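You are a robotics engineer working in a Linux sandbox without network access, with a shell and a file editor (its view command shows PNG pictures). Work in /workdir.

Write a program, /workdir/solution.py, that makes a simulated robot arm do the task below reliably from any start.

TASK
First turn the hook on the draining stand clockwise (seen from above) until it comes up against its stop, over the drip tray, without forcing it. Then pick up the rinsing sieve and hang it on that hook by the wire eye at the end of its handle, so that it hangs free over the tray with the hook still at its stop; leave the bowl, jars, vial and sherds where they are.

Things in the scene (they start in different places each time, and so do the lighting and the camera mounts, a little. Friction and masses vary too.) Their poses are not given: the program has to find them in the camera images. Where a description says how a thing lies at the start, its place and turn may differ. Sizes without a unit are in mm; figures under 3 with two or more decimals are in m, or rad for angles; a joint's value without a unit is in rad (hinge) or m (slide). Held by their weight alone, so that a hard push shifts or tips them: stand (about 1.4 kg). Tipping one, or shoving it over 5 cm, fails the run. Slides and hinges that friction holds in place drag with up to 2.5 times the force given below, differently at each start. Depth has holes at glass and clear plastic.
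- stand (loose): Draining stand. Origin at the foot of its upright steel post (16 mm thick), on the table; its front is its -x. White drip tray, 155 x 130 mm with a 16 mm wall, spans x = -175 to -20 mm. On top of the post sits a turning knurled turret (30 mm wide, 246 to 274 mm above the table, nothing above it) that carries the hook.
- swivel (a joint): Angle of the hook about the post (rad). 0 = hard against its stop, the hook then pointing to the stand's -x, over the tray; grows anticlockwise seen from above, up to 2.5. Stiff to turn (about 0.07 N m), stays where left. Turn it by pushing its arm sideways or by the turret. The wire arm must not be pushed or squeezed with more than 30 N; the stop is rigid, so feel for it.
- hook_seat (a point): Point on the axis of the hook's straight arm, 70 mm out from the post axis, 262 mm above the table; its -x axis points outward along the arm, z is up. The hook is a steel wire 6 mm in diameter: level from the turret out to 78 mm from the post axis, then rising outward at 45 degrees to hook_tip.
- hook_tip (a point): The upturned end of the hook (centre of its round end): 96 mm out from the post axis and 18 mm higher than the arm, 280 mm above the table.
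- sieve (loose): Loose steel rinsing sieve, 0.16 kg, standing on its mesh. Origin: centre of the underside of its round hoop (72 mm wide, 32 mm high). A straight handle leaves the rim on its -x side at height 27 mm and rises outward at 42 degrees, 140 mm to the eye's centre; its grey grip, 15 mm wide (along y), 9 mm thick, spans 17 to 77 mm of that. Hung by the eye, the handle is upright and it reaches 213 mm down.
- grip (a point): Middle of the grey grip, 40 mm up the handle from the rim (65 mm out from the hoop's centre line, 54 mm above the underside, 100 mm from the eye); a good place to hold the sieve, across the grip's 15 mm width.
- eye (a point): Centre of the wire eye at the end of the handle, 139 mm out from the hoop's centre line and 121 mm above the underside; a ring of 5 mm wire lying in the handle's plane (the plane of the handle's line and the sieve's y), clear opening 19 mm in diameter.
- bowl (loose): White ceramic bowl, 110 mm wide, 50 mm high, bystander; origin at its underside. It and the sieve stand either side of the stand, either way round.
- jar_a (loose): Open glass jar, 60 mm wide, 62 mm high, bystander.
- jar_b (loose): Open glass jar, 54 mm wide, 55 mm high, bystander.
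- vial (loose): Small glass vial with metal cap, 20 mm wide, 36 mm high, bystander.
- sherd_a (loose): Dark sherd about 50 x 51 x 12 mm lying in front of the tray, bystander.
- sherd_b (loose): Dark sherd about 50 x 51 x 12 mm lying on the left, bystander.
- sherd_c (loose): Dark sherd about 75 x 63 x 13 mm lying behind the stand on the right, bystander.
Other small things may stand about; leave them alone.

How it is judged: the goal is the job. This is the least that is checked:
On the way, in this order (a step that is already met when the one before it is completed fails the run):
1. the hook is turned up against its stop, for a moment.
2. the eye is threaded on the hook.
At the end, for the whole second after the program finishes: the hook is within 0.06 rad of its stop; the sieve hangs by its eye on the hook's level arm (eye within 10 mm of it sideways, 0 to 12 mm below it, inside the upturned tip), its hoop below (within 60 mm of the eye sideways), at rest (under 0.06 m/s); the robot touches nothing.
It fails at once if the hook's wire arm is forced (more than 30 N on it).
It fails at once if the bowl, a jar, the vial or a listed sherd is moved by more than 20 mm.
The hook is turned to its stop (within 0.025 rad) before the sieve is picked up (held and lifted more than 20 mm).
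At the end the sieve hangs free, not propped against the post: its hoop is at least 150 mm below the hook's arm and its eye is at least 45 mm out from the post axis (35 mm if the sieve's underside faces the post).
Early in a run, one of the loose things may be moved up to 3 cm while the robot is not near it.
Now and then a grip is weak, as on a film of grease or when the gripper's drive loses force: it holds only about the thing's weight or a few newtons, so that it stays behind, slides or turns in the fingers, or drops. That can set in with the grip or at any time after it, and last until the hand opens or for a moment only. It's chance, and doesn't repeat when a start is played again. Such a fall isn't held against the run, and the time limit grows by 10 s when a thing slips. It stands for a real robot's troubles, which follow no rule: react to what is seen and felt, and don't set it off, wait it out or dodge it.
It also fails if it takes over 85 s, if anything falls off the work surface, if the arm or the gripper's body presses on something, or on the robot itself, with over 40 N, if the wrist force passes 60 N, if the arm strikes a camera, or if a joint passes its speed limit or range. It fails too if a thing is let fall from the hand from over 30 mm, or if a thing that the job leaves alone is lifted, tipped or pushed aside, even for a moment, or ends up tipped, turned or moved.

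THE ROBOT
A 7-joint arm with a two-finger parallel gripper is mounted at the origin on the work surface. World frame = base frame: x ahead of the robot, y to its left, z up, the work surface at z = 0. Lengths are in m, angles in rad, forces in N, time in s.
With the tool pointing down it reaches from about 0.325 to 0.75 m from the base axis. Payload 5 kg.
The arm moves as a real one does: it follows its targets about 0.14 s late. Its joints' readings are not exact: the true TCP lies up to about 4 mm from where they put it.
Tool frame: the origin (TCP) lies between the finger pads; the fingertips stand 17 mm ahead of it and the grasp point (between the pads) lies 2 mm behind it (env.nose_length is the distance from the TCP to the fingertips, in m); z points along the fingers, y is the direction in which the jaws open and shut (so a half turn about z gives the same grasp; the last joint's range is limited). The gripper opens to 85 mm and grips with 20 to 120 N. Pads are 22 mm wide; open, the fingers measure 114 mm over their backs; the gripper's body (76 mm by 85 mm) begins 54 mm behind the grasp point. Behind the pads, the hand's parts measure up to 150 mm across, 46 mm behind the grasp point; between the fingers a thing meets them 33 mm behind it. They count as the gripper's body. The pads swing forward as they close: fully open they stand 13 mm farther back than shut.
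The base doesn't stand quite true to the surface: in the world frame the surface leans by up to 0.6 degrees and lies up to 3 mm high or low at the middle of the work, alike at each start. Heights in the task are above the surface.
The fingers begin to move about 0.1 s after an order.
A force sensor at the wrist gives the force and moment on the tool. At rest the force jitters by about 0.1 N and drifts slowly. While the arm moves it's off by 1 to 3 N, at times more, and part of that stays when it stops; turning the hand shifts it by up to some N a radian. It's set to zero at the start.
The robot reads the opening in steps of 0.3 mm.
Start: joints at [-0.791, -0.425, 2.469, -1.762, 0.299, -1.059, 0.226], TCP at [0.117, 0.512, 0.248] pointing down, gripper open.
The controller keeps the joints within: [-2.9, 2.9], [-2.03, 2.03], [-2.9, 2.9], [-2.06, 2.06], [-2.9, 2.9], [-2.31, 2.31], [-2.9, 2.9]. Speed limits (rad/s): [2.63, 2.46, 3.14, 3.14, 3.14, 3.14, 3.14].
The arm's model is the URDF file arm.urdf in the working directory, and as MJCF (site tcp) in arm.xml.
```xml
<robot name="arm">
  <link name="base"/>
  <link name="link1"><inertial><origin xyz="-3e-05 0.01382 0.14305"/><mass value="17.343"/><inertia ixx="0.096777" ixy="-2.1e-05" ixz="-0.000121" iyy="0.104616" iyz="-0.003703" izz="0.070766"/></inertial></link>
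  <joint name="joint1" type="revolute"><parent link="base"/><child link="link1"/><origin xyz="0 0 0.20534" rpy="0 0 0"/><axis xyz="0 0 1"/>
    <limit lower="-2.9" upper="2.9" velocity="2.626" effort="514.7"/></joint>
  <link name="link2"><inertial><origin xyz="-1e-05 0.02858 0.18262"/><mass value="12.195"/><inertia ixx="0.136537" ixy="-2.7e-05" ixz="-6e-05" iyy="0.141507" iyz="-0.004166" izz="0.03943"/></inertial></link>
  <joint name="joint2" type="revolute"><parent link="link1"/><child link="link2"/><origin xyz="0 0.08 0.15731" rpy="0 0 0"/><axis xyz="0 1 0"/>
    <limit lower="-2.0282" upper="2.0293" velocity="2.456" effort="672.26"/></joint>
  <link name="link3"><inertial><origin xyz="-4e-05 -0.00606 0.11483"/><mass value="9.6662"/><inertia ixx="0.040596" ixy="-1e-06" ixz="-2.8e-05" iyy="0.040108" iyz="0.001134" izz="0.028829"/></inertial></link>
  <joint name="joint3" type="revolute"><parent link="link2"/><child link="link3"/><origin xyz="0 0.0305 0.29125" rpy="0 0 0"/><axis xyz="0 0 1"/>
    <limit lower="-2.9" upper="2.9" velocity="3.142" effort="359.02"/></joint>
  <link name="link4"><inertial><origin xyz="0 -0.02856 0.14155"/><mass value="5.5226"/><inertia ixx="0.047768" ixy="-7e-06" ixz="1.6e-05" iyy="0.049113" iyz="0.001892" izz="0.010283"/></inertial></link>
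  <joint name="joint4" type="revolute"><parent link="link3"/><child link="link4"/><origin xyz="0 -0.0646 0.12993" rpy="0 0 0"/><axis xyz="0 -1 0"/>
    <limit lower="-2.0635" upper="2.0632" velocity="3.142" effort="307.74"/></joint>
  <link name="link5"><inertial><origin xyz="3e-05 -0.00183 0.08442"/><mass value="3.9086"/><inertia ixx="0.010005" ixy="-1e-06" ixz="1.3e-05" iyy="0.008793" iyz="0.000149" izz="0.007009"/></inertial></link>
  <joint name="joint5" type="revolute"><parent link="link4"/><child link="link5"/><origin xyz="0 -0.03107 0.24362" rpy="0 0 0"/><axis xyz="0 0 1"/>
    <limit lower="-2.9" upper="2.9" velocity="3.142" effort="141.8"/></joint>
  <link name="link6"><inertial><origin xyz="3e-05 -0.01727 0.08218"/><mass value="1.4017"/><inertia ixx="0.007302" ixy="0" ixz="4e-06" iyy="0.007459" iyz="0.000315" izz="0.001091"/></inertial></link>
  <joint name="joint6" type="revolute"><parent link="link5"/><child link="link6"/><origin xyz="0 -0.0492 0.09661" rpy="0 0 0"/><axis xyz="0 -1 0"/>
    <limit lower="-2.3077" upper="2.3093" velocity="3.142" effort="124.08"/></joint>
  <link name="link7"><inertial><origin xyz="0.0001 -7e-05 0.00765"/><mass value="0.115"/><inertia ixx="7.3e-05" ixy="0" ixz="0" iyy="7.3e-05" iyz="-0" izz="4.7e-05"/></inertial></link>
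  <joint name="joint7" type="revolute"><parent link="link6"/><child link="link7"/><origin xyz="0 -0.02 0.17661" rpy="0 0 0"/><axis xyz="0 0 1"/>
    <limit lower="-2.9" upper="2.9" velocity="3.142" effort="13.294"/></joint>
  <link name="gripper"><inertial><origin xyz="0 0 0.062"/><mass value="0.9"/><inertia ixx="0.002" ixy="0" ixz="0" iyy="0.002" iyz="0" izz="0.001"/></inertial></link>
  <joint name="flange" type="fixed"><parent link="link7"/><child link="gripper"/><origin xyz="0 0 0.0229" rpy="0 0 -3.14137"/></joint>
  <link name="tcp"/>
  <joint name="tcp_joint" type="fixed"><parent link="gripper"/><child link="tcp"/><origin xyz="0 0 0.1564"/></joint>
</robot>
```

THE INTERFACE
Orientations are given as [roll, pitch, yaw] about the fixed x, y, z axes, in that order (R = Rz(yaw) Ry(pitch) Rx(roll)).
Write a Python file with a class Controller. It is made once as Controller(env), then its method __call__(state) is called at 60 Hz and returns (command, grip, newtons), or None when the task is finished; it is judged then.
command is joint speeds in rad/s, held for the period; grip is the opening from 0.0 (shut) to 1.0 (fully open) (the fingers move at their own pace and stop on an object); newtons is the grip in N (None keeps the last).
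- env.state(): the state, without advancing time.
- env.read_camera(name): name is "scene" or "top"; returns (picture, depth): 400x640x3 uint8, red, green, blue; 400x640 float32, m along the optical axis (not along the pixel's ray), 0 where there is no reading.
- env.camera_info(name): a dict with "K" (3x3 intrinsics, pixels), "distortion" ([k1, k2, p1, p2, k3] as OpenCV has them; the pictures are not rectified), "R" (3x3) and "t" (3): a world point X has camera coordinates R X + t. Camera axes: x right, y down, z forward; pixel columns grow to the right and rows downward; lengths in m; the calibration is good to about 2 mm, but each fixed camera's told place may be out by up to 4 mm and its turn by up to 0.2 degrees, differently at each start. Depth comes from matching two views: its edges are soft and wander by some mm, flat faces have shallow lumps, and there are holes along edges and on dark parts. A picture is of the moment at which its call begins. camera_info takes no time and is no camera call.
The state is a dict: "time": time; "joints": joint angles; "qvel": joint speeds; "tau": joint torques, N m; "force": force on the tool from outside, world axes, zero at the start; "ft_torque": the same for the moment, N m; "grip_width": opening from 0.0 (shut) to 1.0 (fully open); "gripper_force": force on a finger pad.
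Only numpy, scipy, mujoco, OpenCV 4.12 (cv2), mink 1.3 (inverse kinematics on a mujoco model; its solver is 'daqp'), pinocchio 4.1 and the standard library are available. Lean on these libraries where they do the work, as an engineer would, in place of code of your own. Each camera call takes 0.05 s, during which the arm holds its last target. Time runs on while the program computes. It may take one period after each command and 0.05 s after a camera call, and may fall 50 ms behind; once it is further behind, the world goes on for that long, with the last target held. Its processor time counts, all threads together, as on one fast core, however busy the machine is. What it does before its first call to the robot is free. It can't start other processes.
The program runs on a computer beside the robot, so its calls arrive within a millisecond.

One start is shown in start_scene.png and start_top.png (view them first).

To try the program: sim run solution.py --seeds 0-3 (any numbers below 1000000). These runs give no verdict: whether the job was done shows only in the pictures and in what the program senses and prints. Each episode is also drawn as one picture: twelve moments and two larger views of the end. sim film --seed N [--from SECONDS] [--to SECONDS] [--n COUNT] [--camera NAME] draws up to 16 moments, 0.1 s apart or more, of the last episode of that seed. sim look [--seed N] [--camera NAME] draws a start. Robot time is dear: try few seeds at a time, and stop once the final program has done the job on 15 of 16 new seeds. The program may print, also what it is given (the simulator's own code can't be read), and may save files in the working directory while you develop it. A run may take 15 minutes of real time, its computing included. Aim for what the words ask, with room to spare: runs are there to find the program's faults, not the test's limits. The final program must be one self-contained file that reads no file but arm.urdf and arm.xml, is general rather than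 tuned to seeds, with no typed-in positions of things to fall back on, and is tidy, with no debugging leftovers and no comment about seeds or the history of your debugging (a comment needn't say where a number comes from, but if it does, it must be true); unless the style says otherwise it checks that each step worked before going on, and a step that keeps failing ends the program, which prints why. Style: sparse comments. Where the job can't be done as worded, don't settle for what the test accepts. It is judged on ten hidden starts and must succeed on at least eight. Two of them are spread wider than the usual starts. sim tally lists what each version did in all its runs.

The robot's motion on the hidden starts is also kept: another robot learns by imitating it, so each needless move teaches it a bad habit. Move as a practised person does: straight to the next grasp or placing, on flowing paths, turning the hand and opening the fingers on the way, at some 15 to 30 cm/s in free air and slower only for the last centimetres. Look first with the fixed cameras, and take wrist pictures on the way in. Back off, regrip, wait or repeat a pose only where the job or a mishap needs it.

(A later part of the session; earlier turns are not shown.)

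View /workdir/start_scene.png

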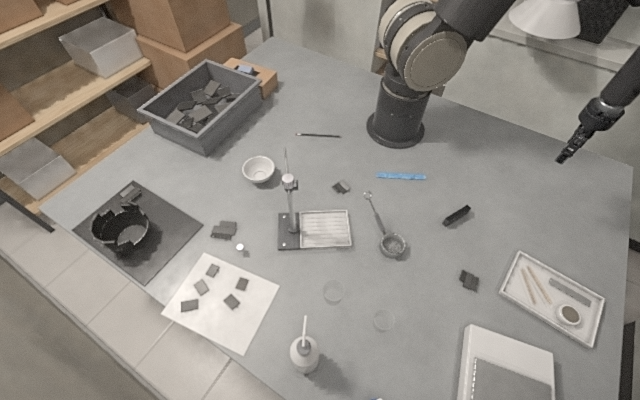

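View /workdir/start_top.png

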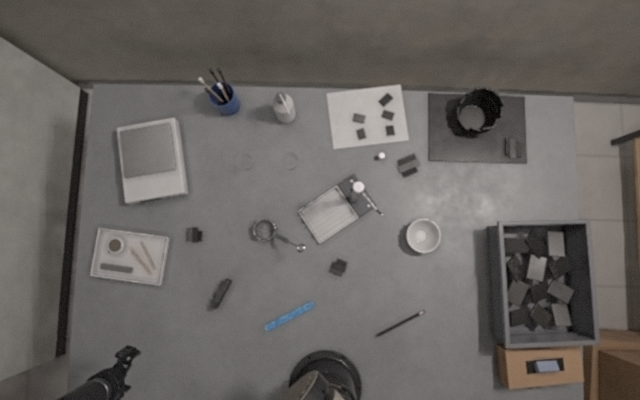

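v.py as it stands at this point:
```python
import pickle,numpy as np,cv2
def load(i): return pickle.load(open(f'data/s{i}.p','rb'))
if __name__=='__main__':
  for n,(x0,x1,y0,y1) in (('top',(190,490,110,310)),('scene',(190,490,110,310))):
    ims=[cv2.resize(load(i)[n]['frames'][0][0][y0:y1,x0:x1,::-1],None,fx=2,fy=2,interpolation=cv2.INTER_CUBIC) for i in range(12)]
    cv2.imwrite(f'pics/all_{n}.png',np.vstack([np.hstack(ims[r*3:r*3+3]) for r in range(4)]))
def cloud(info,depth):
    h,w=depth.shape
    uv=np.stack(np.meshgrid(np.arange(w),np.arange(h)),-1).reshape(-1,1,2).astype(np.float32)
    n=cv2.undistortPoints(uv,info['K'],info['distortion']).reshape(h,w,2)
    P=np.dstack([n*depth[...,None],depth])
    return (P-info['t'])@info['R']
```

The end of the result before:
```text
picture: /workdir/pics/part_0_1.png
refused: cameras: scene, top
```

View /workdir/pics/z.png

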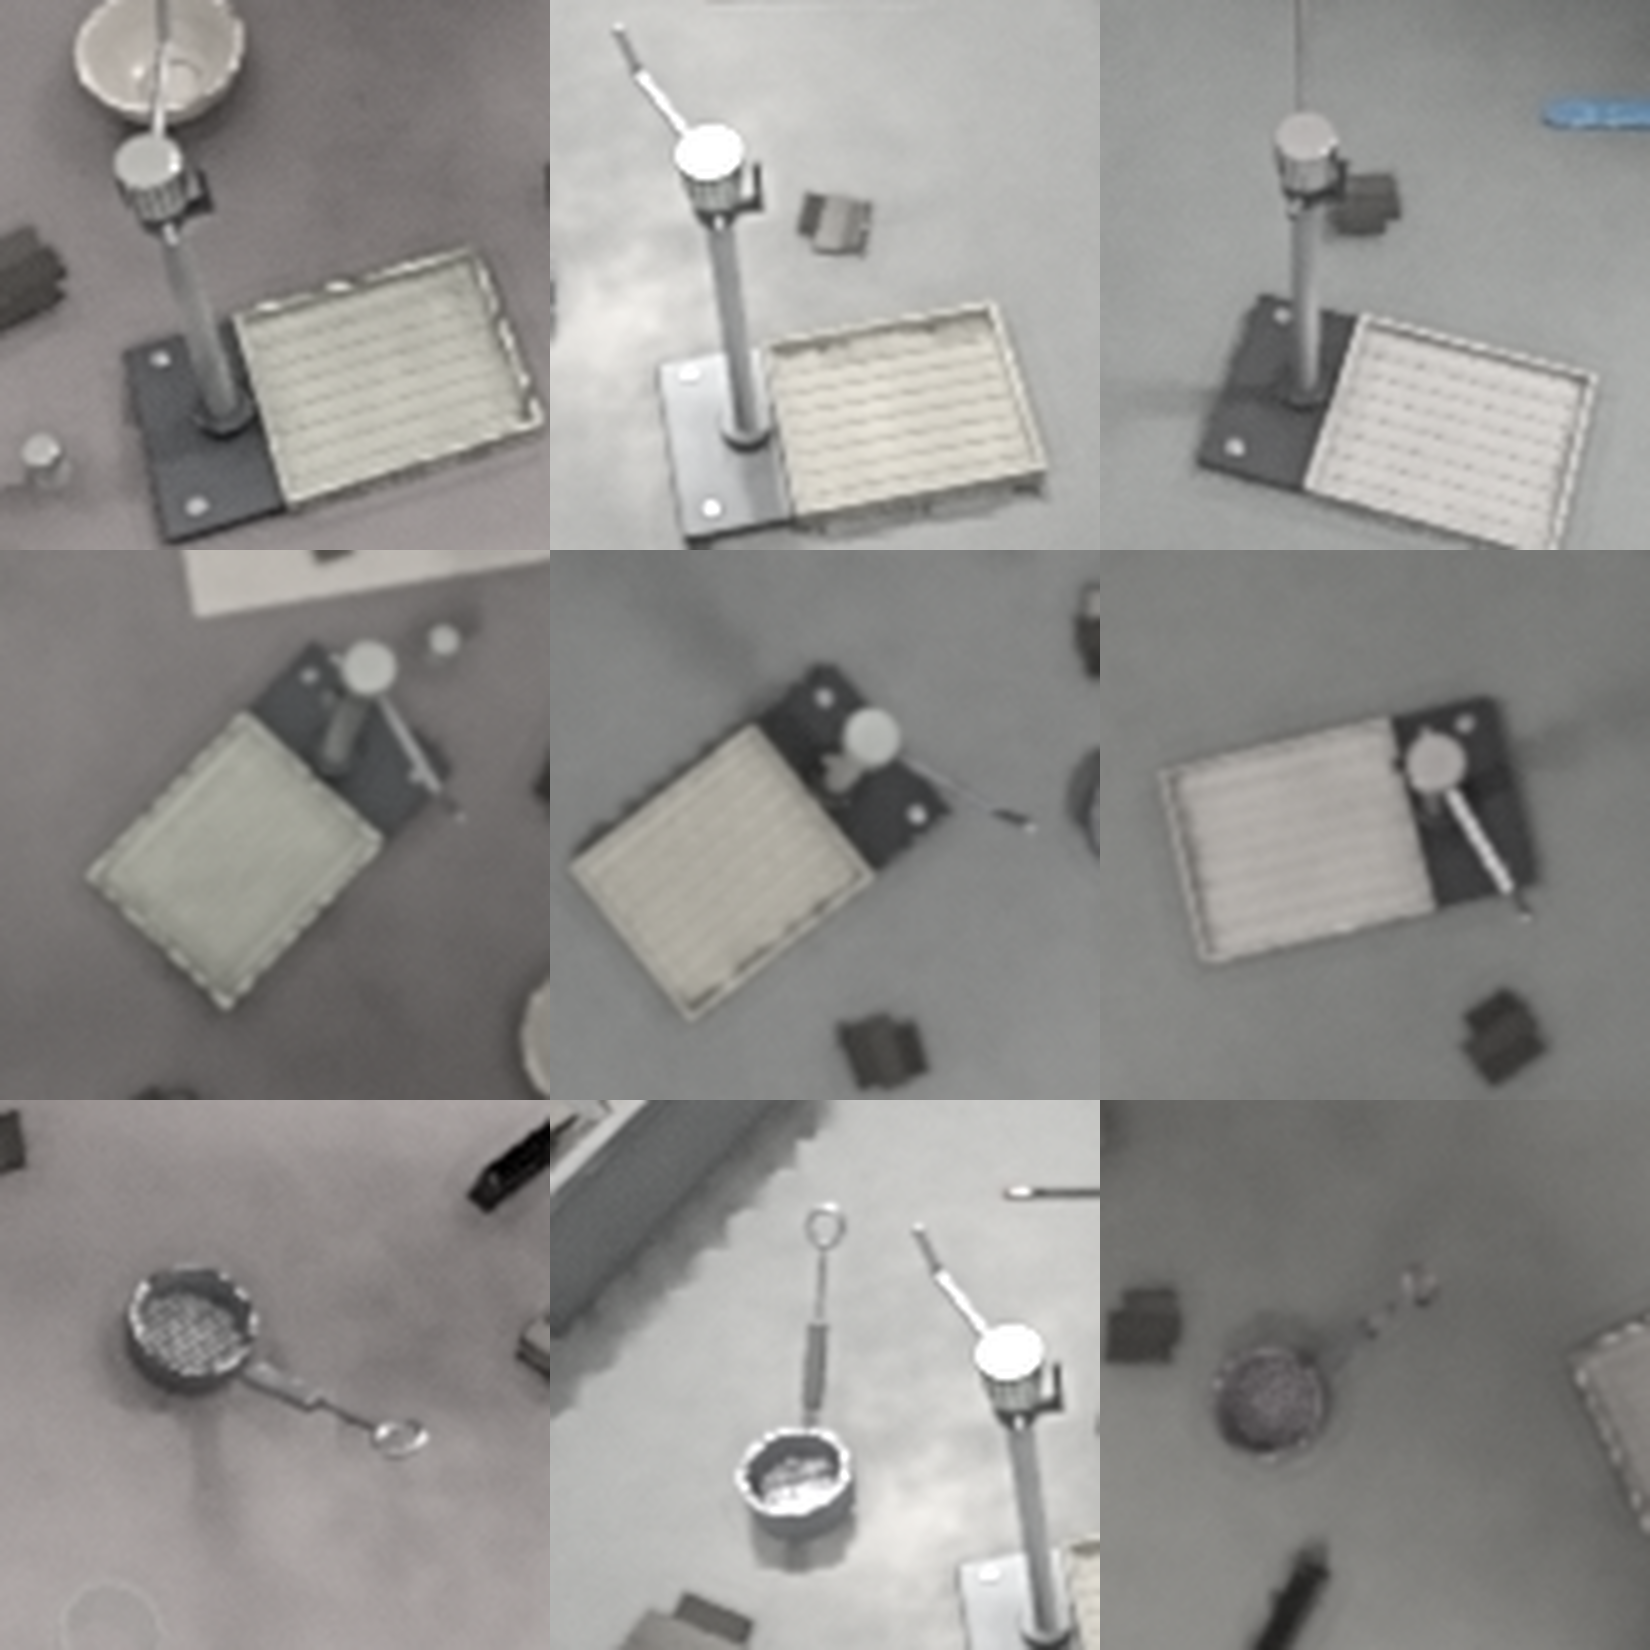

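```bash
cd /workdir; cat > v4.py <<'E'
from v import *
from scipy import ndimage as ni
def proj(info,X):
    X=np.asarray(X,float); c=X@info['R'].T+info['t']; n=c[...,:2]/c[...,2:]
    n=n*(1+info['distortion'][0]*(n**2).sum(-1,keepdims=True))
    return n*info['K'][0,0]+info['K'][:2,2]
def ray(info,uv):
    n=cv2.undistortPoints(np.array([[uv]],float),info['K'],info['distortion'])[0,0]
    return -info['R'].T@info['t'], info['R'].T@np.r_[n,1]
def at(info,uv,z):
    o,d=ray(info,uv); return o+d*(z-o[2])/d[2]
if __name__=='__main__':
  for i,pts in ((8,dict(tur=(710,152),pin=(757,165),pinb=(755,205),c1=(765,347),c2=(998,303),c3=(1046,465),c4=(795,518),b1=(660,367),b2=(688,540))),):
    info=load(i)['scene']['info']
    P={k:((v[0]-550+.5)/5-.5+255,(v[1]+.5)/5-.5+145) for k,v in pts.items()}
    T=at(info,P['tur'],.274); print(T)
    c=[at(info,P[k],.016) for k in ('c1','c2','c3','c4','b1','b2')]
    h=(c[1]+c[2]-c[0]-c[3]); h/=np.linalg.norm(h); s=np.cross([0,0,1],h)
    for p in c: print(np.round([(p-T)@h,(p-T)@s],4))
    for k in ('pin','pinb'):
      for z in (.24,.25,.255,.26,.265,.27,.275): p=at(info,P[k],z); print(k,z,np.round([(p-T)@h,(p-T)@s],4))
E
python3 v4.py
```

```text
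[ 0.59088639 -0.07506609  0.274     ]
[0.0215 0.0579]
[0.1775 0.0573]
[ 0.173  -0.0679]
[ 0.0163 -0.0685]
[-0.0469  0.0581]
[-0.0484 -0.0684]
pin 0.24 [0.0241 0.0161]
pin 0.25 [0.0232 0.0073]
pin 0.255 [0.0228 0.0029]
pin 0.26 [ 0.0223 -0.0015]
pin 0.265 [ 0.0219 -0.0058]
pin 0.27 [ 0.0214 -0.0102]
pin 0.275 [ 0.021  -0.0146]
pinb 0.24 [ 0.0183 -0.0102]
pinb 0.25 [ 0.0175 -0.0186]
pinb 0.255 [ 0.0171 -0.0228]
pinb 0.26 [ 0.0167 -0.0269]
pinb 0.265 [ 0.0163 -0.0311]
pinb 0.27 [ 0.0159 -0.0353]
pinb 0.275 [ 0.0155 -0.0395]
```

```bash
cd /workdir; cat > p1.py <<'E'
"""Turn the draining stand's hook to its stop, then hang the sieve on it by its eye."""
from dataclasses import dataclass, replace

import cv2
import mink
import mujoco
import numpy as np
from scipy.interpolate import CubicSpline, PchipInterpolator
from scipy.spatial.transform import Rotation

cv2.setNumThreads(1)

DT = 1 / 60
UP = np.array([0.0, 0.0, 1.0])
WORK_LOW, WORK_HIGH = np.array([0.18, -0.56]), np.array([0.86, 0.56])

TURRET_Z, TURRET_R = 0.274, 0.015
ARM_Z, BEND_R, TIP_R, TIP_Z, WIRE_R = 0.262, 0.078, 0.096, 0.280, 0.003
TRAY_NEAR, TRAY_FAR, TRAY_HALF, TRAY_Z = 0.020, 0.175, 0.065, 0.016

# Sieve frame: origin at the grip point, x along the handle to the eye, z to the hoop's open side.
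HANDLE_RISE = np.radians(42)
GRIP_OUT, GRIP_Z, HOOP_R, HOOP_H = 0.065, 0.054, 0.036, 0.032
EYE, EYE_R = np.array([0.100, 0.0, 0.0]), 0.012


class Failure(Exception):
    pass


# ---------------------------------------------------------------- geometry

def wrap(angle):
    return (angle + np.pi) % (2 * np.pi) - np.pi


def along(azimuth):
    return np.array([np.cos(azimuth), np.sin(azimuth), 0.0])


def rot(axis, angle):
    return Rotation.from_rotvec(np.eye(3)["xyz".index(axis)] * angle).as_matrix()


def pose(position=(0, 0, 0), rotation=np.eye(3)):
    T = np.eye(4)
    T[:3, :3], T[:3, 3] = rotation, position
    return T


def moved(T, offset):
    return pose(T[:3, 3] + offset, T[:3, :3])


def apply(T, points):
    return points @ T[:3, :3].T + T[:3, 3]


def line(a, b, n):
    return np.linspace(a, b, n, dtype=float)


def ring(centre, radius, n):
    return centre + radius * np.array([along(a) for a in np.arange(n) * 2 * np.pi / n])


def grid(*axes):
    return np.stack(np.meshgrid(*axes, indexing="ij"), -1).reshape(-1, len(axes))


def placed(points, placings):
    """The points under each (x, y, yaw) placing, as placings x points x 3."""
    x, y, yaw = np.atleast_2d(placings).T[:, :, None]
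    c, s = np.cos(yaw), np.sin(yaw)
    px, py, pz = points.T
    return np.stack([x + c * px - s * py, y + s * px + c * py, pz + 0 * x], -1)


def climb(score, start, step, rounds=4, reach=2):
    """Maximise a batched score on ever finer grids."""
    best, step = np.array(start, float), np.array(step, float)
    for _ in range(rounds):
        trials = best + step * grid(*[np.arange(-reach, reach + 1)] * len(best))
        values = score(trials)
        best, step, reach = trials[values.argmax()], step / 2, min(reach, 2)
    return best, values.max()


STANDING = pose([0, 0, GRIP_Z], rot("y", -HANDLE_RISE))


def hoop(height, radius=HOOP_R, n=16):
    return apply(np.linalg.inv(STANDING), ring([-GRIP_OUT, 0, height], radius, n))


HOOK = np.vstack([line([0.026, 0, ARM_Z], [BEND_R, 0, ARM_Z], 18),
                  line([BEND_R, 0, ARM_Z], [TIP_R, 0, TIP_Z], 9)[1:]])
EYE_RING = ring(EYE, EYE_R, 20)
STEM = line([0.042, 0, 0], [0.086, 0, 0], 12)
HANDLE = line([-0.02, 0, 0], [0.108, 0, 0], 12)


@dataclass
class Stand:
    post: np.ndarray
    heading: float
    swivel: float

    def point(self, radius, height, swivel=0.0):
        return np.append(self.post, height) + radius * along(self.heading + swivel)


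# ---------------------------------------------------------------- vision

def sample(image, uv):
    flat = uv.reshape(-1, uv.shape[-2], 2).astype(np.float32)
    return cv2.remap(image, flat, None, cv2.INTER_LINEAR).reshape(uv.shape[:-1] + image.shape[2:])


class Camera:
    def __init__(self, name, info):
        self.name, self.K, self.R, self.t = name, info["K"], info["R"], info["t"]
        self.lens = info["distortion"]
        self.origin = -self.R.T @ self.t
        pixels = grid(np.arange(400), np.arange(640))[:, None, ::-1].astype(np.float32)
        flat = cv2.undistortPoints(pixels, self.K, self.lens).reshape(400, 640, 2)
        self.rays = (np.dstack([flat, np.ones((400, 640))]) @ self.R).astype(np.float32)
        self.table_depth = -self.origin[2].astype(np.float32) / self.rays[..., 2]
        xy = self.origin[:2] + self.rays[..., :2] * self.table_depth[..., None]
        self.on_table = ((xy > WORK_LOW) & (xy < WORK_HIGH)).all(-1)
        self.shift = np.zeros(2)  # pixels; brings the cameras into agreement at the hook

    def project(self, points):
        c = (points @ self.R.T + self.t).astype(np.float32)
        x, y = c[..., 0] / c[..., 2], c[..., 1] / c[..., 2]
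        k1, k2, p1, p2, k3 = map(float, self.lens)
        r2 = x * x + y * y
        k = 1 + r2 * (k1 + r2 * (k2 + r2 * k3))
        u = x * k + 2 * p1 * x * y + p2 * (r2 + 2 * x * x)
        v = y * k + 2 * p2 * x * y + p1 * (r2 + 2 * y * y)
        return np.stack([u * self.K[0, 0] + self.K[0, 2], v * self.K[1, 1] + self.K[1, 2]], -1) + self.shift


class View:
    """One picture, reduced to the maps that the shapes are matched against."""

    def __init__(self, camera, picture, depth):
        self.camera, self.project = camera, camera.project
        grey = cv2.cvtColor(picture, cv2.COLOR_RGB2GRAY)
        self.grey = grey.astype(np.float32)
        smooth = cv2.GaussianBlur(self.grey, (0, 0), 0.7)
        self.gradient = np.dstack([cv2.Sobel(smooth, cv2.CV_32F, *d, scale=1 / 8) for d in ((1, 0), (0, 1))])
        contrast = np.abs(self.grey - cv2.medianBlur(grey, 13))
        self.wire = cv2.GaussianBlur(contrast / (contrast + 15), (0, 0), 0.7)

        self.valid = depth > 0
        self.depth = depth * self.depth_scale(depth)
        self.height = np.where(self.valid, float(camera.origin[2]) + self.depth * camera.rays[..., 2], 0)
        holes = cv2.medianBlur((~self.valid).astype(np.uint8), 3)
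        raised = np.clip((cv2.blur(self.height, (2, 2)) - 0.006) / 0.018, 0, 1)
        self.raised = cv2.GaussianBlur(np.maximum(raised, holes), (0, 0), 1.0)
        self.lofty = cv2.GaussianBlur(np.maximum(np.clip(self.height / 0.06 - 0.5, 0, 1), holes), (0, 0), 1.0)

    def depth_scale(self, depth):
        """The smooth factor that puts the measured table top at height zero."""
        v, u = np.nonzero((self.camera.on_table & self.valid)[::6, ::6])
        ratio = self.camera.table_depth[6 * v, 6 * u] / depth[6 * v, 6 * u]
        A = np.stack([np.ones(len(u)), 6 * u, 6 * v], 1)
        fit = np.array([np.median(ratio), 0, 0])
        for limit in (0.02, 0.01, 0.007):
            near = np.abs(A @ fit - ratio) < limit
            fit = np.linalg.lstsq(A[near], ratio[near], rcond=None)[0]
        return (fit[0] + fit[1] * np.arange(640) + fit[2] * np.arange(400)[:, None]).astype(np.float32)

    def cloud(self, low, high):
        chosen = self.valid & (self.height > low) & (self.height < high)
        return self.camera.origin + self.camera.rays[chosen] * self.depth[chosen][:, None]

    def mean(self, image, points):
        return sample(image, self.project(points)).mean(-1)

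    def edge(self, points, ahead):
        """Edge strength across an outline given by its points and by points a little farther on."""
        uv = self.project(points)
        d = self.project(ahead) - uv
        g = sample(self.gradient, uv)
        across = np.abs(g[..., 0] * d[..., 1] - g[..., 1] * d[..., 0]) / (np.hypot(d[..., 0], d[..., 1]) + 1e-9)
        return (across / (across + 10)).mean(-1)


def outline(corners, n):
    sides = [line(a, b, n + 2)[1:] for a, b in zip(corners, np.roll(corners, -1, 0))]
    return np.vstack([s[:-1] for s in sides]), np.vstack([s[1:] for s in sides])


def circle(points):
    return points, points + 0.1 * (np.roll(points, -1, 0) - np.roll(points, 1, 0))


TRAY_EDGE = outline(np.array([[TRAY_NEAR, -TRAY_HALF, TRAY_Z], [TRAY_FAR, -TRAY_HALF, TRAY_Z],
                              [TRAY_FAR, TRAY_HALF, TRAY_Z], [TRAY_NEAR, TRAY_HALF, TRAY_Z]]), 10)
TURRET_EDGE = circle(ring([0, 0, TURRET_Z], TURRET_R, 24))


def edge_score(view, edge, placings):
    return view.edge(placed(edge[0], placings), placed(edge[1], placings))


def find_post(views, off_arm):
    """Rough place of the turret: where both cameras have points at its height."""
    bins = [np.arange(lo, hi, 0.005) for lo, hi in zip(WORK_LOW, WORK_HIGH)]
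    votes = 1
    for view in views:
        points = view.cloud(TURRET_Z - 0.03, TURRET_Z + 0.02)
        points = points[off_arm(points)]
        votes = votes * cv2.GaussianBlur(np.histogram2d(*points[:, :2].T, bins)[0], (0, 0), 2)
    if votes.max() < 0.05:
        return None
    return WORK_LOW + 0.005 * (np.array(np.unravel_index(votes.argmax(), votes.shape)) + 0.5)


def fit_tray(views, post, headings, reach):
    """Each camera's (x, y, heading) of the tray and the quality of its match."""
    offsets = np.arange(-reach, reach + 1e-6, 0.004)
    trials = grid(post[0] + offsets, post[1] + offsets, headings)
    start = trials[sum(edge_score(v, TRAY_EDGE, trials) for v in views).argmax()]
    return [climb(lambda p: edge_score(v, TRAY_EDGE, p), start, [0.003, 0.003, 0.025]) for v in views]


def fit_hook(view, start):
    """(x, y, azimuth) of turret and hook as this camera sees them."""
    def score(p):
        return edge_score(view, TURRET_EDGE, p) + view.mean(view.wire, placed(HOOK, p))
    return climb(score, start, [0.002, 0.002, 0.03])


def find_stand(views, off_arm):
    post = find_post(views, off_arm)
    if post is None:
        return None
    trays = fit_tray(views, post, np.arange(0, 2 * np.pi, 0.06), 0.008)
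    heading = np.mean([t[2] for t, _ in trays])
    swivels = np.arange(-0.2, 2.6, 0.02)
    evidence = 0
    for view, (tray, _) in zip(views, trays):
        hooks = placed(HOOK, grid(tray[:1], tray[1:2], heading + swivels))
        evidence = evidence + view.mean(view.lofty, hooks) + view.mean(view.wire, hooks)
    azimuth = heading + swivels[evidence.argmax()]
    hooks = [fit_hook(v, [*tray[:2], azimuth]) for v, (tray, _) in zip(views, trays)]
    hook = np.mean([h for h, _ in hooks], 0)
    find_stand.dbg = trays, hooks, evidence.max()
    return Stand(hook[:2], wrap(heading), hook[2] - heading)


def find_sieve(views, rest):
    """Search the table for the sieve lying in the pose rest; returns its pose and the match."""
    side = np.array([0, 0.024, 0])
    flanks = apply(rest, HANDLE[1::2])
    parts = [(apply(rest, HANDLE), 1.0), (apply(rest, hoop(HOOP_H - 0.004, HOOP_R - 0.002, 12)), 0.8),
             (np.vstack([flanks + side, flanks - side]), -0.8),
             (apply(rest, hoop(HOOP_H / 2, HOOP_R + 0.022, 8)[1:]), -0.5)]
    cell, pad = 0.006, 26
    axes = [np.arange(lo - pad * cell, hi + pad * cell, cell) for lo, hi in zip(WORK_LOW, WORK_HIGH)]
    nx, ny = len(axes[0]) - 2 * pad, len(axes[1]) - 2 * pad
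    points = np.vstack([p for p, _ in parts])
    weights = np.concatenate([np.full(len(p), w / len(p), np.float32) for p, w in parts])
    levels = np.round(points[:, 2] / 0.012).astype(int)
    layers = {}
    for level in set(levels):
        plane = grid(*axes, [level * 0.012]).reshape(len(axes[0]), -1, 3)
        layers[level] = sum(sample(v.raised, v.project(plane)) for v in views)
    best = (-np.inf, None)
    for yaw in np.arange(0, 2 * np.pi, 0.1):
        cells = np.round(placed(points, [0, 0, yaw])[0, :, :2] / cell).astype(int) + pad
        total = np.zeros((nx, ny), np.float32)
        for (i, j), level, weight in zip(cells, levels, weights):
            total += weight * layers[level][i:i + nx, j:j + ny]
        i, j = np.unravel_index(total.argmax(), total.shape)
        if total[i, j] > best[0]:
            best = total[i, j], [axes[0][i + pad], axes[1][j + pad], yaw]

    rim = [apply(rest, p) for p in circle(hoop(HOOP_H, n=24))]
    wires = apply(rest, np.vstack([EYE_RING, STEM]))

    def score(p):
        return sum(sample(v.raised, v.project(placed(points, p))) @ weights
                   + v.mean(v.wire, placed(wires, p)) + edge_score(v, rim, p) for v in views)
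    (x, y, yaw), quality = climb(score, best[1], [0.003, 0.003, 0.04], rounds=3)
    return pose([x, y, 0], rot("z", yaw)) @ rest, (best[0], quality)
E
cat > t1.py <<'E'
from p1 import *
from v import load
import time,sys
def draw(v,pts,c,S,im,col):
    for u in v.project(pts): cv2.circle(im,tuple(np.round((u-c+.5)*S-.5).astype(int)),1,col,-1)
def tile(v,centre,sets,w=90,S=4):
    c=np.round(v.project(np.array(centre))-w/2).astype(int)
    im=cv2.cvtColor(cv2.resize(np.pad(v.grey,100)[100+c[1]:100+c[1]+w,100+c[0]:100+c[0]+w].astype(np.uint8),None,fx=S,fy=S,interpolation=cv2.INTER_CUBIC),cv2.COLOR_GRAY2BGR)
    for p in sets: draw(v,p,c,S,im,(0,0,255))
    return im
if __name__=='__main__':
  np.set_printoptions(precision=3,suppress=True,linewidth=200)
  rows=[]
  for i in range(12):
    d=load(i); cams=[Camera(n,d[n]['info']) for n in ('scene','top')]
    t0=time.time(); vs=[View(c,*d[c.name]['frames'][0]) for c in cams]; t1=time.time()
    st=find_stand(vs,lambda p:np.hypot(p[:,0],p[:,1])>.25); t2=time.time()
    tr,hk,ev=find_stand.dbg
    for v,(h,_) in zip(vs,hk): v.camera.shift=v.project(np.r_[h[:2],ARM_Z])-v.project(np.r_[st.post,ARM_Z])
    T,q=find_sieve(vs,STANDING); t3=time.time()
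    print(i,st.post,'head %.0f sw %.2f'%(np.degrees(st.heading),st.swivel),'dtray',tr[0][0]-tr[1][0],'h-t',hk[0][0][:2]-tr[0][0][:2],hk[1][0][:2]-tr[1][0][:2],'dang %.3f'%(hk[0][0][2]-hk[1][0][2]),np.array([tr[0][1],tr[1][1],hk[0][1],hk[1][1],ev]),T[:2,3],np.array(q),np.diff([t0,t1,t2,t3]))
    sv=[tile(v,T[:3,3],[apply(T,np.vstack([EYE_RING[::2],STEM[::3],hoop(HOOP_H)]))],75) for v in vs]
    for c in cams: c.shift*=0
    rows.append(np.hstack([cv2.resize(tile(v,st.point(.05,.13),[placed(TRAY_EDGE[0],t[0])[0],placed(np.vstack([TURRET_EDGE[0][::2],HOOK[::3]]),h[0])[0]],120,3),(300,300)) for v,t,h in zip(vs,tr,hk)]+sv))
  cv2.imwrite('pics/fit0.png',np.vstack(rows[:6]));cv2.imwrite('pics/fit1.png',np.vstack(rows[6:]))
E
OMP_NUM_THREADS=1 python3 t1.py
```

View /workdir/pics/fit0.png

```text
0 [0.564 0.015] head 103 sw 1.88 dtray [ 0.001 -0.     0.   ] h-t [0.007 0.002] [ 0.    -0.003] dang 0.022 [0.621 0.561 0.879 1.458 3.051] [0.733 0.51 ] [2.128 3.557] [0.034 0.033 0.053]
1 [ 0.531 -0.168] head 106 sw 1.63 dtray [-0.004  0.005  0.003] h-t [0.002 0.   ] [-0.001 -0.001] dang -0.022 [0.667 0.623 1.258 0.997 2.923] [0.707 0.507] [2.14  3.712] [0.034 0.031 0.05 ]
2 [0.566 0.05 ] head 105 sw 1.62 dtray [ 0.003  0.003 -0.003] h-t [-0.004 -0.003] [ 0.    -0.002] dang 0.041 [0.61  0.623 1.412 1.335 3.127] [0.697 0.503] [2.211 3.722] [0.03  0.028 0.056]
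3 [ 0.633 -0.13 ] head 123 sw 1.04 dtray [-0.     0.003 -0.003] h-t [-0.001  0.   ] [-0.003  0.   ] dang -0.008 [0.609 0.519 0.906 1.122 3.046] [0.712 0.502] [2.204 3.403] [0.029 0.027 0.053]
4 [ 0.678 -0.094] head 135 sw 1.29 dtray [ 0.005 -0.005  0.003] h-t [0.    0.001] [-0.001 -0.001] dang 0.026 [0.653 0.629 1.317 1.286 3.031] [0.704 0.506] [2.108 3.858] [0.031 0.029 0.052]
5 [ 0.493 -0.027] head 116 sw 2.10 dtray [0.003 0.002 0.003] h-t [0.    0.001] [-0.     0.001] dang 0.011 [0.61  0.555 1.429 1.434 3.221] [0.479 0.3  ] [2.433 4.301] [0.03  0.027 0.055]
6 [ 0.59 -0.07] head 110 sw 1.29 dtray [-0.002  0.004 -0.   ] h-t [0.001 0.002] [-0.002  0.001] dang 0.019 [0.637 0.556 0.942 1.281 3.034] [0.697 0.501] [2.276 3.748] [0.031 0.029 0.053]
7 [ 0.629 -0.035] head 112 sw 0.98 dtray [ 0.    -0.002  0.006] h-t [ 0.003 -0.001] [-0.    -0.001] dang -0.008 [0.641 0.594 1.414 1.303 3.188] [0.708 0.504] [2.133 3.812] [0.029 0.027 0.048]
8 [ 0.59  -0.076] head 129 sw 1.94 dtray [-0.004 -0.003 -0.009] h-t [-0.002 -0.003] [-0.007 -0.007] dang 0.008 [0.607 0.57  1.327 1.022 2.781] [ 0.509 -0.302] [2.232 4.431] [0.03  0.026 0.049]
9 [ 0.697 -0.117] head 129 sw 1.76 dtray [-0.003 -0.002  0.009] h-t [0.    0.003] [-0.001  0.001] dang -0.052 [0.607 0.555 1.143 1.129 3.001] [0.701 0.504] [2.188 3.758] [0.029 0.025 0.047]
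10 [ 0.584 -0.042] head 108 sw 1.52 dtray [0.003 0.003 0.022] h-t [-0.    -0.001] [ 0.001 -0.002] dang 0.000 [0.625 0.596 1.278 1.316 3.057] [0.754 0.514] [2.129 3.62 ] [0.028 0.024 0.046]
11 [ 0.574 -0.017] head 103 sw 1.09 dtray [ 0.003 -0.    -0.028] h-t [-0.002 -0.001] [-0.    -0.001] dang -0.007 [0.667 0.558 1.283 1.176 2.976] [0.698 0.499] [2.211 3.628] [0.028 0.03  0.047]
```

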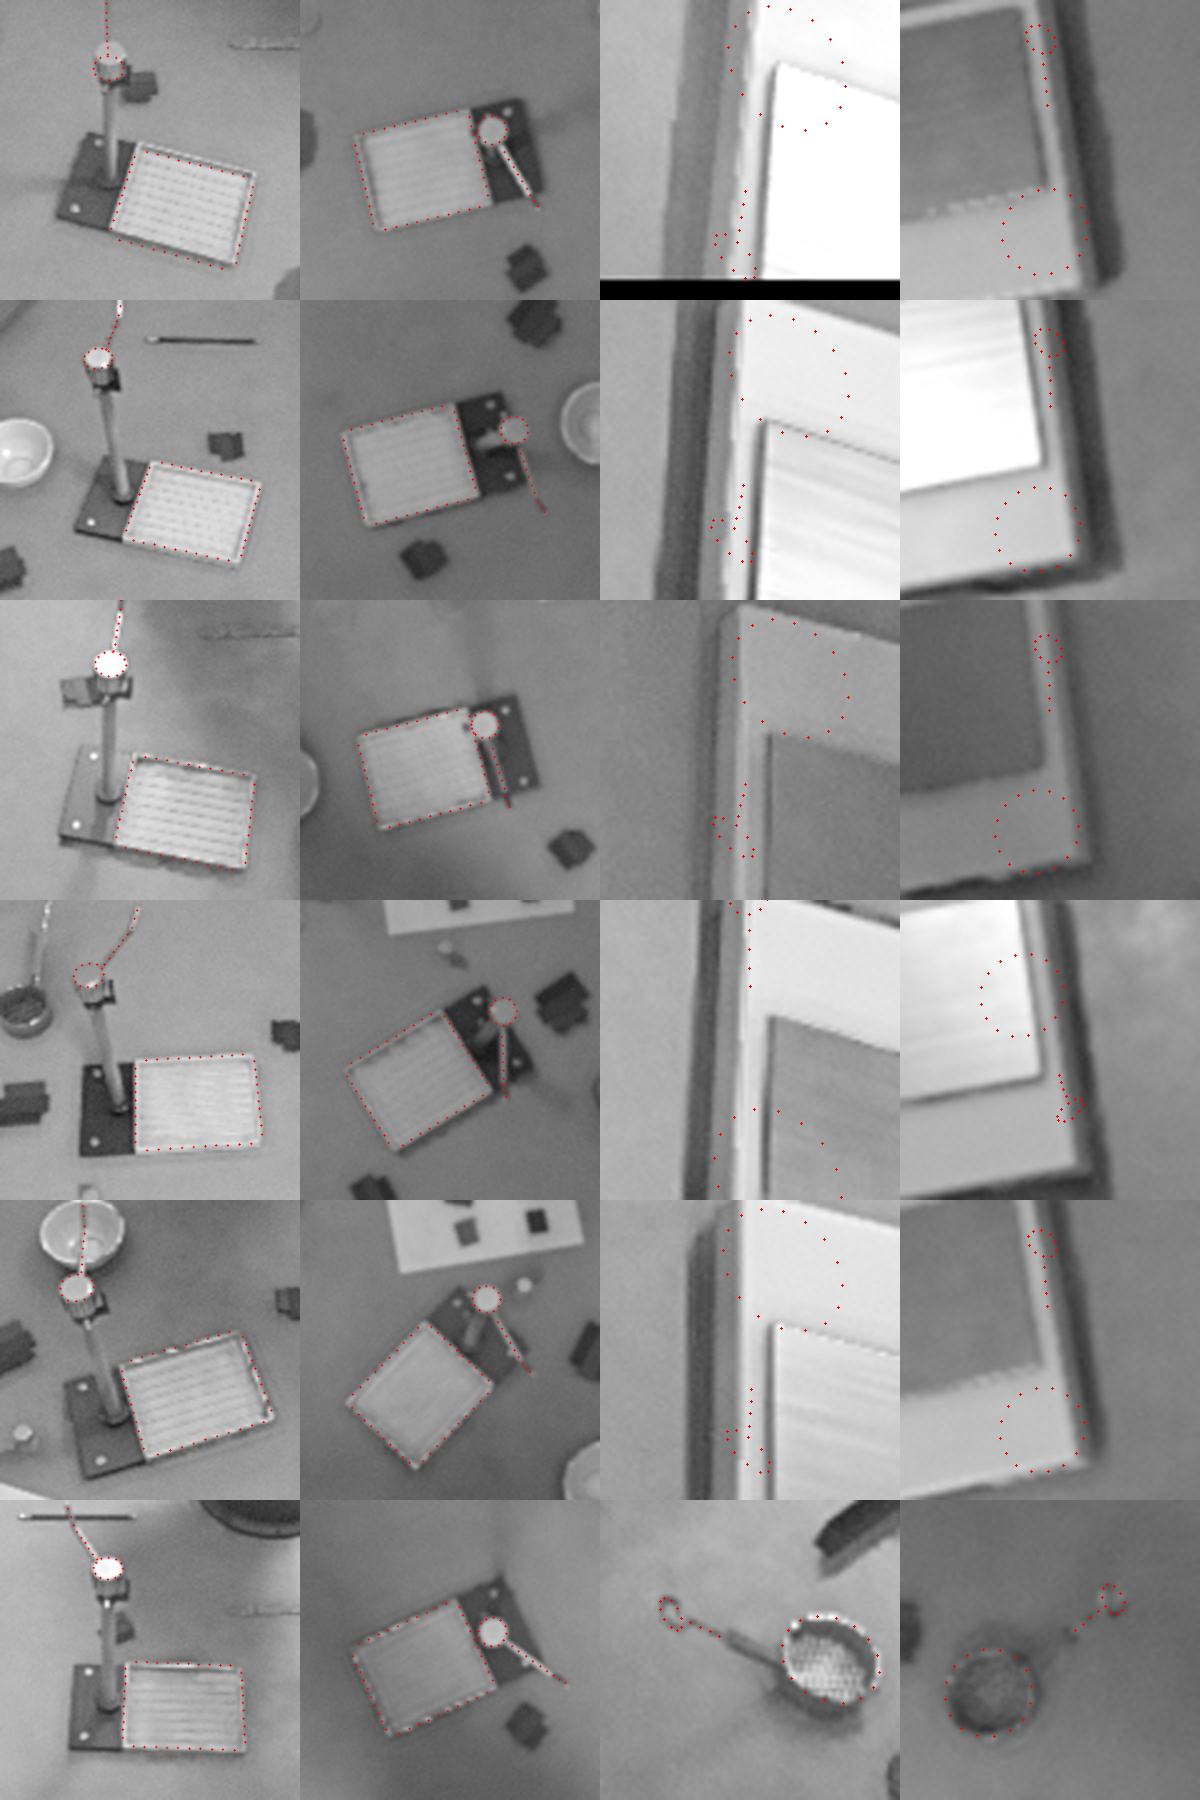

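```bash
cd /workdir; python3 - <<'E'
s=open('p1.py').read()
s=s.replace("""        self.raised = cv2.GaussianBlur(np.maximum(raised, holes), (0, 0), 1.0)
        self.lofty = cv2.GaussianBlur(np.maximum(np.clip(self.height / 0.06 - 0.5, 0, 1), holes), (0, 0), 1.0)
""","""        self.raised = slender(np.maximum(raised, holes), 29)
        self.lofty = slender(np.maximum(np.clip(self.height / 0.03 - 0.5, 0, 1), holes), 13)
""")
s=s.replace('''class Camera:''','''def slender(image, width):
    narrow = cv2.morphologyEx(image, cv2.MORPH_TOPHAT, np.ones((width, width), np.uint8))
    return cv2.GaussianBlur(narrow, (0, 0), 1.0)


class Camera:''')
s=s.replace('''    def edge(self, points, ahead):''','''    def edge(self, points, ahead, bright_inside=False):''')
s=s.replace('''        across = np.abs(g[..., 0] * d[..., 1] - g[..., 1] * d[..., 0]) / (np.hypot(d[..., 0], d[..., 1]) + 1e-9)
''','''        across = (g[..., 0] * d[..., 1] - g[..., 1] * d[..., 0]) / (np.hypot(d[..., 0], d[..., 1]) + 1e-9)
        across = np.maximum(across, 0) if bright_inside else np.abs(across)
''')
s=s.replace("def edge_score(view, edge, placings):","def edge_score(view, edge, placings, bright_inside=False):").replace("placed(edge[1], placings))","placed(edge[1], placings), bright_inside)")
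s=s.replace("TRAY_EDGE, trials)","TRAY_EDGE, trials, True)").replace("TRAY_EDGE, p)","TRAY_EDGE, p, True)")
s=s.replace("v.mean(v.wire, placed(wires, p))","v.mean(v.wire, placed(wires, p))")
open('p1.py','w').write(s)
E
OMP_NUM_THREADS=1 python3 t1.py
cat > ik.py <<'E'
from p1 import *
from scipy.optimize import least_squares
m=mujoco.MjModel.from_xml_path('arm.xml'); d=mujoco.MjData(m)
def fk(q):
    d.qpos[:]=q; mujoco.mj_kinematics(m,d); return pose(d.site_xpos[0].copy(),d.site_xmat[0].reshape(3,3).copy())
lim=np.array([2.9,2.03,2.9,2.06,2.9,2.31,2.9])
q0=np.array([-0.791,-0.425,2.469,-1.762,0.299,-1.059,0.226])
def ik(T,q,w=0.002):
    def f(x):
        F=fk(x); return np.r_[F[:3,3]-T[:3,3],.2*Rotation.from_matrix(F[:3,:3]@T[:3,:3].T).as_rotvec(),w*(x/lim)**3]
    r=least_squares(f,q,bounds=(-lim+.05,lim-.05)); return r.x,np.linalg.norm(r.fun[:6])
if __name__=='__main__':
  np.set_printoptions(precision=2,suppress=True,linewidth=200)
  print(fk(q0), d.xpos)
  down=lambda a: rot('z',a)@rot('x',np.pi)
  for p in ([.55,-.05,.27],[.4,-.35,.054],[.55,-.42,.054],[.65,-.3,.054],[.5,.3,.054],[.36,.2,.054]):
    q,e=ik(pose(p,down(0)),q0);fk(q);print(p,q,'%.4f'%e,d.xpos[4],d.xpos[6])
  for post in ([.46,-.03],[.49,-.03],[.5,-.17],[.56,.05],[.58,-.08],[.72,-.12]):
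    for h in (95,120,145):
      h=np.radians(h); P=np.r_[post,.155]+.07*along(h)
      for flip in (0,np.pi):
        R=rot('z',h+np.pi)@rot('y',-np.radians(46))@rot('x',np.pi)@rot('z',flip)
        q,e=ik(pose(P,R),q0);fk(q);print(post,round(np.degrees(h)),q,'%.4f'%e,d.xpos[4],d.xpos[6])
E
python3 ik.py
```

```text
0 [0.555 0.011] head 103 sw 1.89 dtray [-0.012 -0.003  0.   ] h-t [ 0.003 -0.003] [ 0.    -0.003] dang 0.052 [0.554 0.561 0.949 1.458 3.002] [ 0.521 -0.02 ] [2.201 3.682] [0.037 0.03  0.053]
1 [ 0.531 -0.168] head 106 sw 1.63 dtray [-0.004  0.005  0.003] h-t [0.002 0.   ] [-0.001 -0.001] dang -0.022 [0.667 0.623 1.258 0.997 2.941] [0.596 0.213] [2.074 4.219] [0.035 0.028 0.056]
2 [0.566 0.05 ] head 105 sw 1.62 dtray [-0.001  0.002  0.003] h-t [ 0.001 -0.001] [ 0.    -0.002] dang 0.041 [0.559 0.599 1.412 1.335 3.166] [ 0.533 -0.332] [2.113 3.992] [0.034 0.03  0.054]
3 [ 0.633 -0.13 ] head 123 sw 1.04 dtray [-0.     0.003 -0.003] h-t [-0.001  0.   ] [-0.003  0.   ] dang -0.008 [0.609 0.519 0.906 1.122 3.088] [ 0.801 -0.426] [2.141 3.211] [0.032 0.029 0.053]
4 [ 0.678 -0.094] head 135 sw 1.29 dtray [ 0.005 -0.005  0.003] h-t [0.    0.001] [-0.001 -0.001] dang 0.026 [0.653 0.629 1.317 1.286 3.074] [0.542 0.251] [2.06  4.066] [0.033 0.028 0.055]
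5 [ 0.493 -0.027] head 115 sw 2.10 dtray [0.003 0.002 0.   ] h-t [0.    0.001] [-0.001  0.001] dang 0.015 [0.609 0.555 1.429 1.434 3.23 ] [0.479 0.299] [2.433 4.297] [0.033 0.028 0.052]
6 [ 0.59 -0.07] head 110 sw 1.29 dtray [-0.002  0.002 -0.009] h-t [0.001 0.002] [-0.003 -0.001] dang 0.015 [0.637 0.552 0.942 1.281 2.996] [0.573 0.3  ] [2.248 4.355] [0.034 0.028 0.054]
7 [ 0.63  -0.035] head 112 sw 0.98 dtray [ 0.    -0.002  0.009] h-t [ 0.003 -0.002] [-0.    -0.001] dang -0.011 [0.635 0.594 1.414 1.303 3.222] [ 0.839 -0.494] [2.012 2.996] [0.033 0.026 0.051]
8 [ 0.588 -0.076] head 130 sw 1.94 dtray [0.004 0.003 0.019] h-t [-0.001 -0.001] [-0.001  0.001] dang -0.015 [0.449 0.58  1.328 1.053 2.914] [ 0.511 -0.301] [2.306 4.543] [0.033 0.029 0.056]
9 [ 0.697 -0.117] head 129 sw 1.77 dtray [-0.007  0.002  0.003] h-t [ 0.004 -0.001] [-0.001  0.001] dang -0.049 [0.604 0.555 1.143 1.129 3.116] [0.604 0.156] [2.136 4.069] [0.038 0.035 0.06 ]
10 [ 0.584 -0.042] head 108 sw 1.51 dtray [0.003 0.003 0.022] h-t [-0.    -0.001] [ 0.    -0.002] dang -0.000 [0.625 0.596 1.278 1.316 3.104] [ 0.786 -0.476] [2.007 3.139] [0.035 0.03  0.057]
11 [ 0.574 -0.017] head 103 sw 1.08 dtray [ 0.004 -0.    -0.012] h-t [-0.002 -0.001] [ 0.    -0.001] dang -0.007 [0.488 0.554 1.283 1.176 2.936] [ 0.478 -0.408] [2.086 4.199] [0.036 0.031 0.06 ]
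[[ 0.22  0.98  0.    0.12]
 [ 0.98 -0.22 -0.    0.51]
 [-0.    0.   -1.    0.25]
 [ 0.    0.    0.    1.  ]] [[ 0.    0.    0.  ]
 [ 0.    0.    0.21]
 [ 0.06  0.06  0.36]
 [-0.01  0.16  0.63]
 [ 0.02  0.21  0.76]
 [ 0.05  0.43  0.65]
 [ 0.1   0.51  0.6 ]
 [ 0.12  0.51  0.43]
 [ 0.12  0.51  0.4 ]]
[0.55, -0.05, 0.27] [-2.19 -0.95  1.81 -1.53  0.93 -1.4  -0.44] 0.0000 [0.28 0.18 0.66] [ 0.56 -0.03  0.63]
[0.4, -0.35, 0.054] [-2.85 -1.35  1.93 -1.77  1.41 -1.17 -1.41] 0.0014 [ 0.42 -0.01  0.51] [ 0.42 -0.34  0.41]
[0.55, -0.42, 0.054] [-2.85 -1.41  1.96 -1.4   1.27 -1.05 -1.01] 0.0420 [ 0.43 -0.01  0.49] [ 0.55 -0.33  0.4 ]
[0.65, -0.3, 0.054] [-2.85 -1.43  2.   -1.05  1.21 -1.24 -0.67] 0.0080 [ 0.43 -0.01  0.48] [ 0.65 -0.27  0.41]
[0.5, 0.3, 0.054] [-1.67 -1.32  2.   -1.58  1.31 -1.15 -0.  ] 0.0000 [0.18 0.38 0.52] [0.5  0.32 0.41]
[0.36, 0.2, 0.054] [-1.68 -1.98  1.32 -2.01  1.8  -1.99 -0.46] 0.0154 [0.14 0.4  0.25] [0.4  0.23 0.41]
[0.46, -0.03] 95 [-1.51 -1.54  1.92 -1.89  0.78 -1.09  1.59] 0.0000 [0.11 0.43 0.44] [0.43 0.31 0.39]
[0.46, -0.03] 95 [-1.5  -1.48  1.97 -1.9   0.72 -1.05 -1.49] 0.0000 [0.11 0.42 0.46] [0.43 0.31 0.39]
[0.46, -0.03] 120 [-1.51 -1.98  1.46 -2.01  1.28 -1.35  0.79] 0.0337 [0.08 0.42 0.25] [0.37 0.29 0.4 ]
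[0.46, -0.03] 120 [-1.51 -1.98  1.46 -2.01  1.28 -1.35 -2.35] 0.0337 [0.08 0.42 0.25] [0.37 0.29 0.4 ]
[0.46, -0.03] 145 [-1.74 -1.98  1.15 -2.01  1.42 -1.61  0.17] 0.0973 [0.15 0.39 0.25] [0.38 0.24 0.46]
[0.46, -0.03] 145 [-1.78 -0.72  2.85 -2.01 -0.24 -1.11 -1.04] 0.1377 [0.22 0.22 0.69] [0.41 0.3  0.41]
[0.49, -0.03] 95 [-1.57 -1.53  1.93 -1.81  0.74 -1.1   1.62] 0.0000 [0.13 0.42 0.44] [0.46 0.31 0.39]
[0.49, -0.03] 95 [-1.57 -1.47  1.98 -1.82  0.67 -1.06 -1.45] 0.0000 [0.13 0.41 0.47] [0.46 0.31 0.39]
[0.49, -0.03] 120 [-1.53 -1.98  1.46 -2.01  1.32 -1.29  0.76] 0.0209 [0.09 0.42 0.25] [0.37 0.28 0.4 ]
[0.49, -0.03] 120 [-1.53 -1.98  1.46 -2.01  1.32 -1.29 -2.38] 0.0209 [0.09 0.42 0.25] [0.37 0.28 0.4 ]
[0.49, -0.03] 145 [-1.74 -1.98  1.18 -2.01  1.46 -1.54  0.17] 0.0845 [0.16 0.39 0.25] [0.38 0.23 0.46]
[0.49, -0.03] 145 [-1.66 -1.98  1.28 -2.01  1.42 -1.45 -2.85] 0.0853 [0.13 0.4  0.25] [0.38 0.25 0.44]
[0.5, -0.17] 95 [-1.76 -1.57  1.89 -1.96  0.89 -0.88  1.29] 0.0000 [0.21 0.39 0.42] [0.48 0.17 0.39]
[0.5, -0.17] 95 [-1.75 -1.51  1.95 -1.98  0.81 -0.83 -1.77] 0.0000 [0.21 0.38 0.45] [0.47 0.17 0.39]
[0.5, -0.17] 120 [-1.91 -1.98  1.35 -2.01  1.45 -1.32  0.42] 0.0460 [0.23 0.36 0.25] [0.44 0.14 0.42]
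[0.5, -0.17] 120 [-1.91 -1.98  1.35 -2.01  1.45 -1.32 -2.72] 0.0460 [0.23 0.36 0.25] [0.44 0.14 0.42]
[0.5, -0.17] 145 [-2.44 -1.98  0.81 -2.01  1.76 -1.95 -0.37] 0.0953 [0.35 0.21 0.24] [0.41 0.01 0.51]
[0.5, -0.17] 145 [-1.87 -1.98  1.42 -2.01  1.42 -1.25 -2.85] 0.1163 [0.22 0.36 0.25] [0.44 0.15 0.4 ]
[0.56, 0.05] 95 [-1.69 -1.5   1.97 -1.42  0.59 -1.31  1.84] 0.0000 [0.18 0.4  0.45] [0.53 0.39 0.39]
[0.56, 0.05] 95 [-1.68 -1.43  2.05 -1.44  0.5  -1.27 -1.22] 0.0000 [0.19 0.39 0.48] [0.52 0.39 0.39]
[0.56, 0.05] 120 [-1.41 -1.56  1.89 -1.89  0.85 -0.86  1.3 ] 0.0000 [0.06 0.44 0.43] [0.4  0.35 0.39]
[0.56, 0.05] 120 [-1.4  -1.49  1.96 -1.91  0.76 -0.81 -1.76] 0.0000 [0.06 0.43 0.45] [0.39 0.35 0.39]
[0.56, 0.05] 145 [-1.53 -1.98  1.35 -2.01  1.52 -1.27  0.36] 0.0346 [0.08 0.42 0.25] [0.36 0.29 0.42]
[0.56, 0.05] 145 [-1.53 -1.98  1.35 -2.01  1.52 -1.27 -2.78] 0.0346 [0.08 0.42 0.25] [0.36 0.29 0.42]
[0.58, -0.08] 95 [-1.8  -1.51  1.95 -1.61  0.63 -1.07  1.63] 0.0000 [0.23 0.37 0.45] [0.55 0.26 0.39]
[0.58, -0.08] 95 [-1.8  -1.45  2.02 -1.63  0.55 -1.04 -1.44] 0.0000 [0.23 0.37 0.47] [0.55 0.26 0.39]
[0.58, -0.08] 120 [-1.63 -1.72  1.73 -2.01  1.25 -0.84  0.75] 0.0001 [0.14 0.42 0.36] [0.43 0.22 0.39]
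[0.58, -0.08] 120 [-1.63 -1.72  1.73 -2.01  1.25 -0.83 -2.39] 0.0001 [0.14 0.42 0.36] [0.43 0.22 0.39]
[0.58, -0.08] 145 [-1.92 -1.98  1.19 -2.01  1.67 -1.42  0.  ] 0.0543 [0.22 0.35 0.25] [0.42 0.15 0.44]
[0.58, -0.08] 145 [-1.74 -1.98  1.41 -2.01  1.54 -1.17 -2.85] 0.0626 [0.17 0.39 0.25] [0.42 0.2  0.4 ]
[0.72, -0.12] 95 [-2.16 -1.52  2.   -1.08  0.46 -1.24  1.75] 0.0000 [0.35 0.27 0.44] [0.69 0.22 0.39]
[0.72, -0.12] 95 [-2.16 -1.48  2.07 -1.09  0.38 -1.23 -1.35] 0.0000 [0.35 0.27 0.46] [0.69 0.22 0.39]
[0.72, -0.12] 120 [-1.9  -1.52  1.92 -1.67  0.8  -0.67  1.1 ] 0.0000 [0.26 0.35 0.45] [0.56 0.18 0.39]
[0.72, -0.12] 120 [-1.9  -1.42  2.04 -1.71  0.59 -0.59 -1.87] 0.0000 [0.26 0.34 0.48] [0.56 0.18 0.39]
[0.72, -0.12] 145 [-1.91 -1.28  1.97 -2.    1.63 -0.3  -0.22] 0.0000 [0.26 0.32 0.54] [0.47 0.08 0.41]
[0.72, -0.12] 145 [-1.9  -1.18  2.14 -2.01  1.12 -0.13 -2.85] 0.0070 [0.26 0.3  0.57] [0.47 0.09 0.4 ]
```

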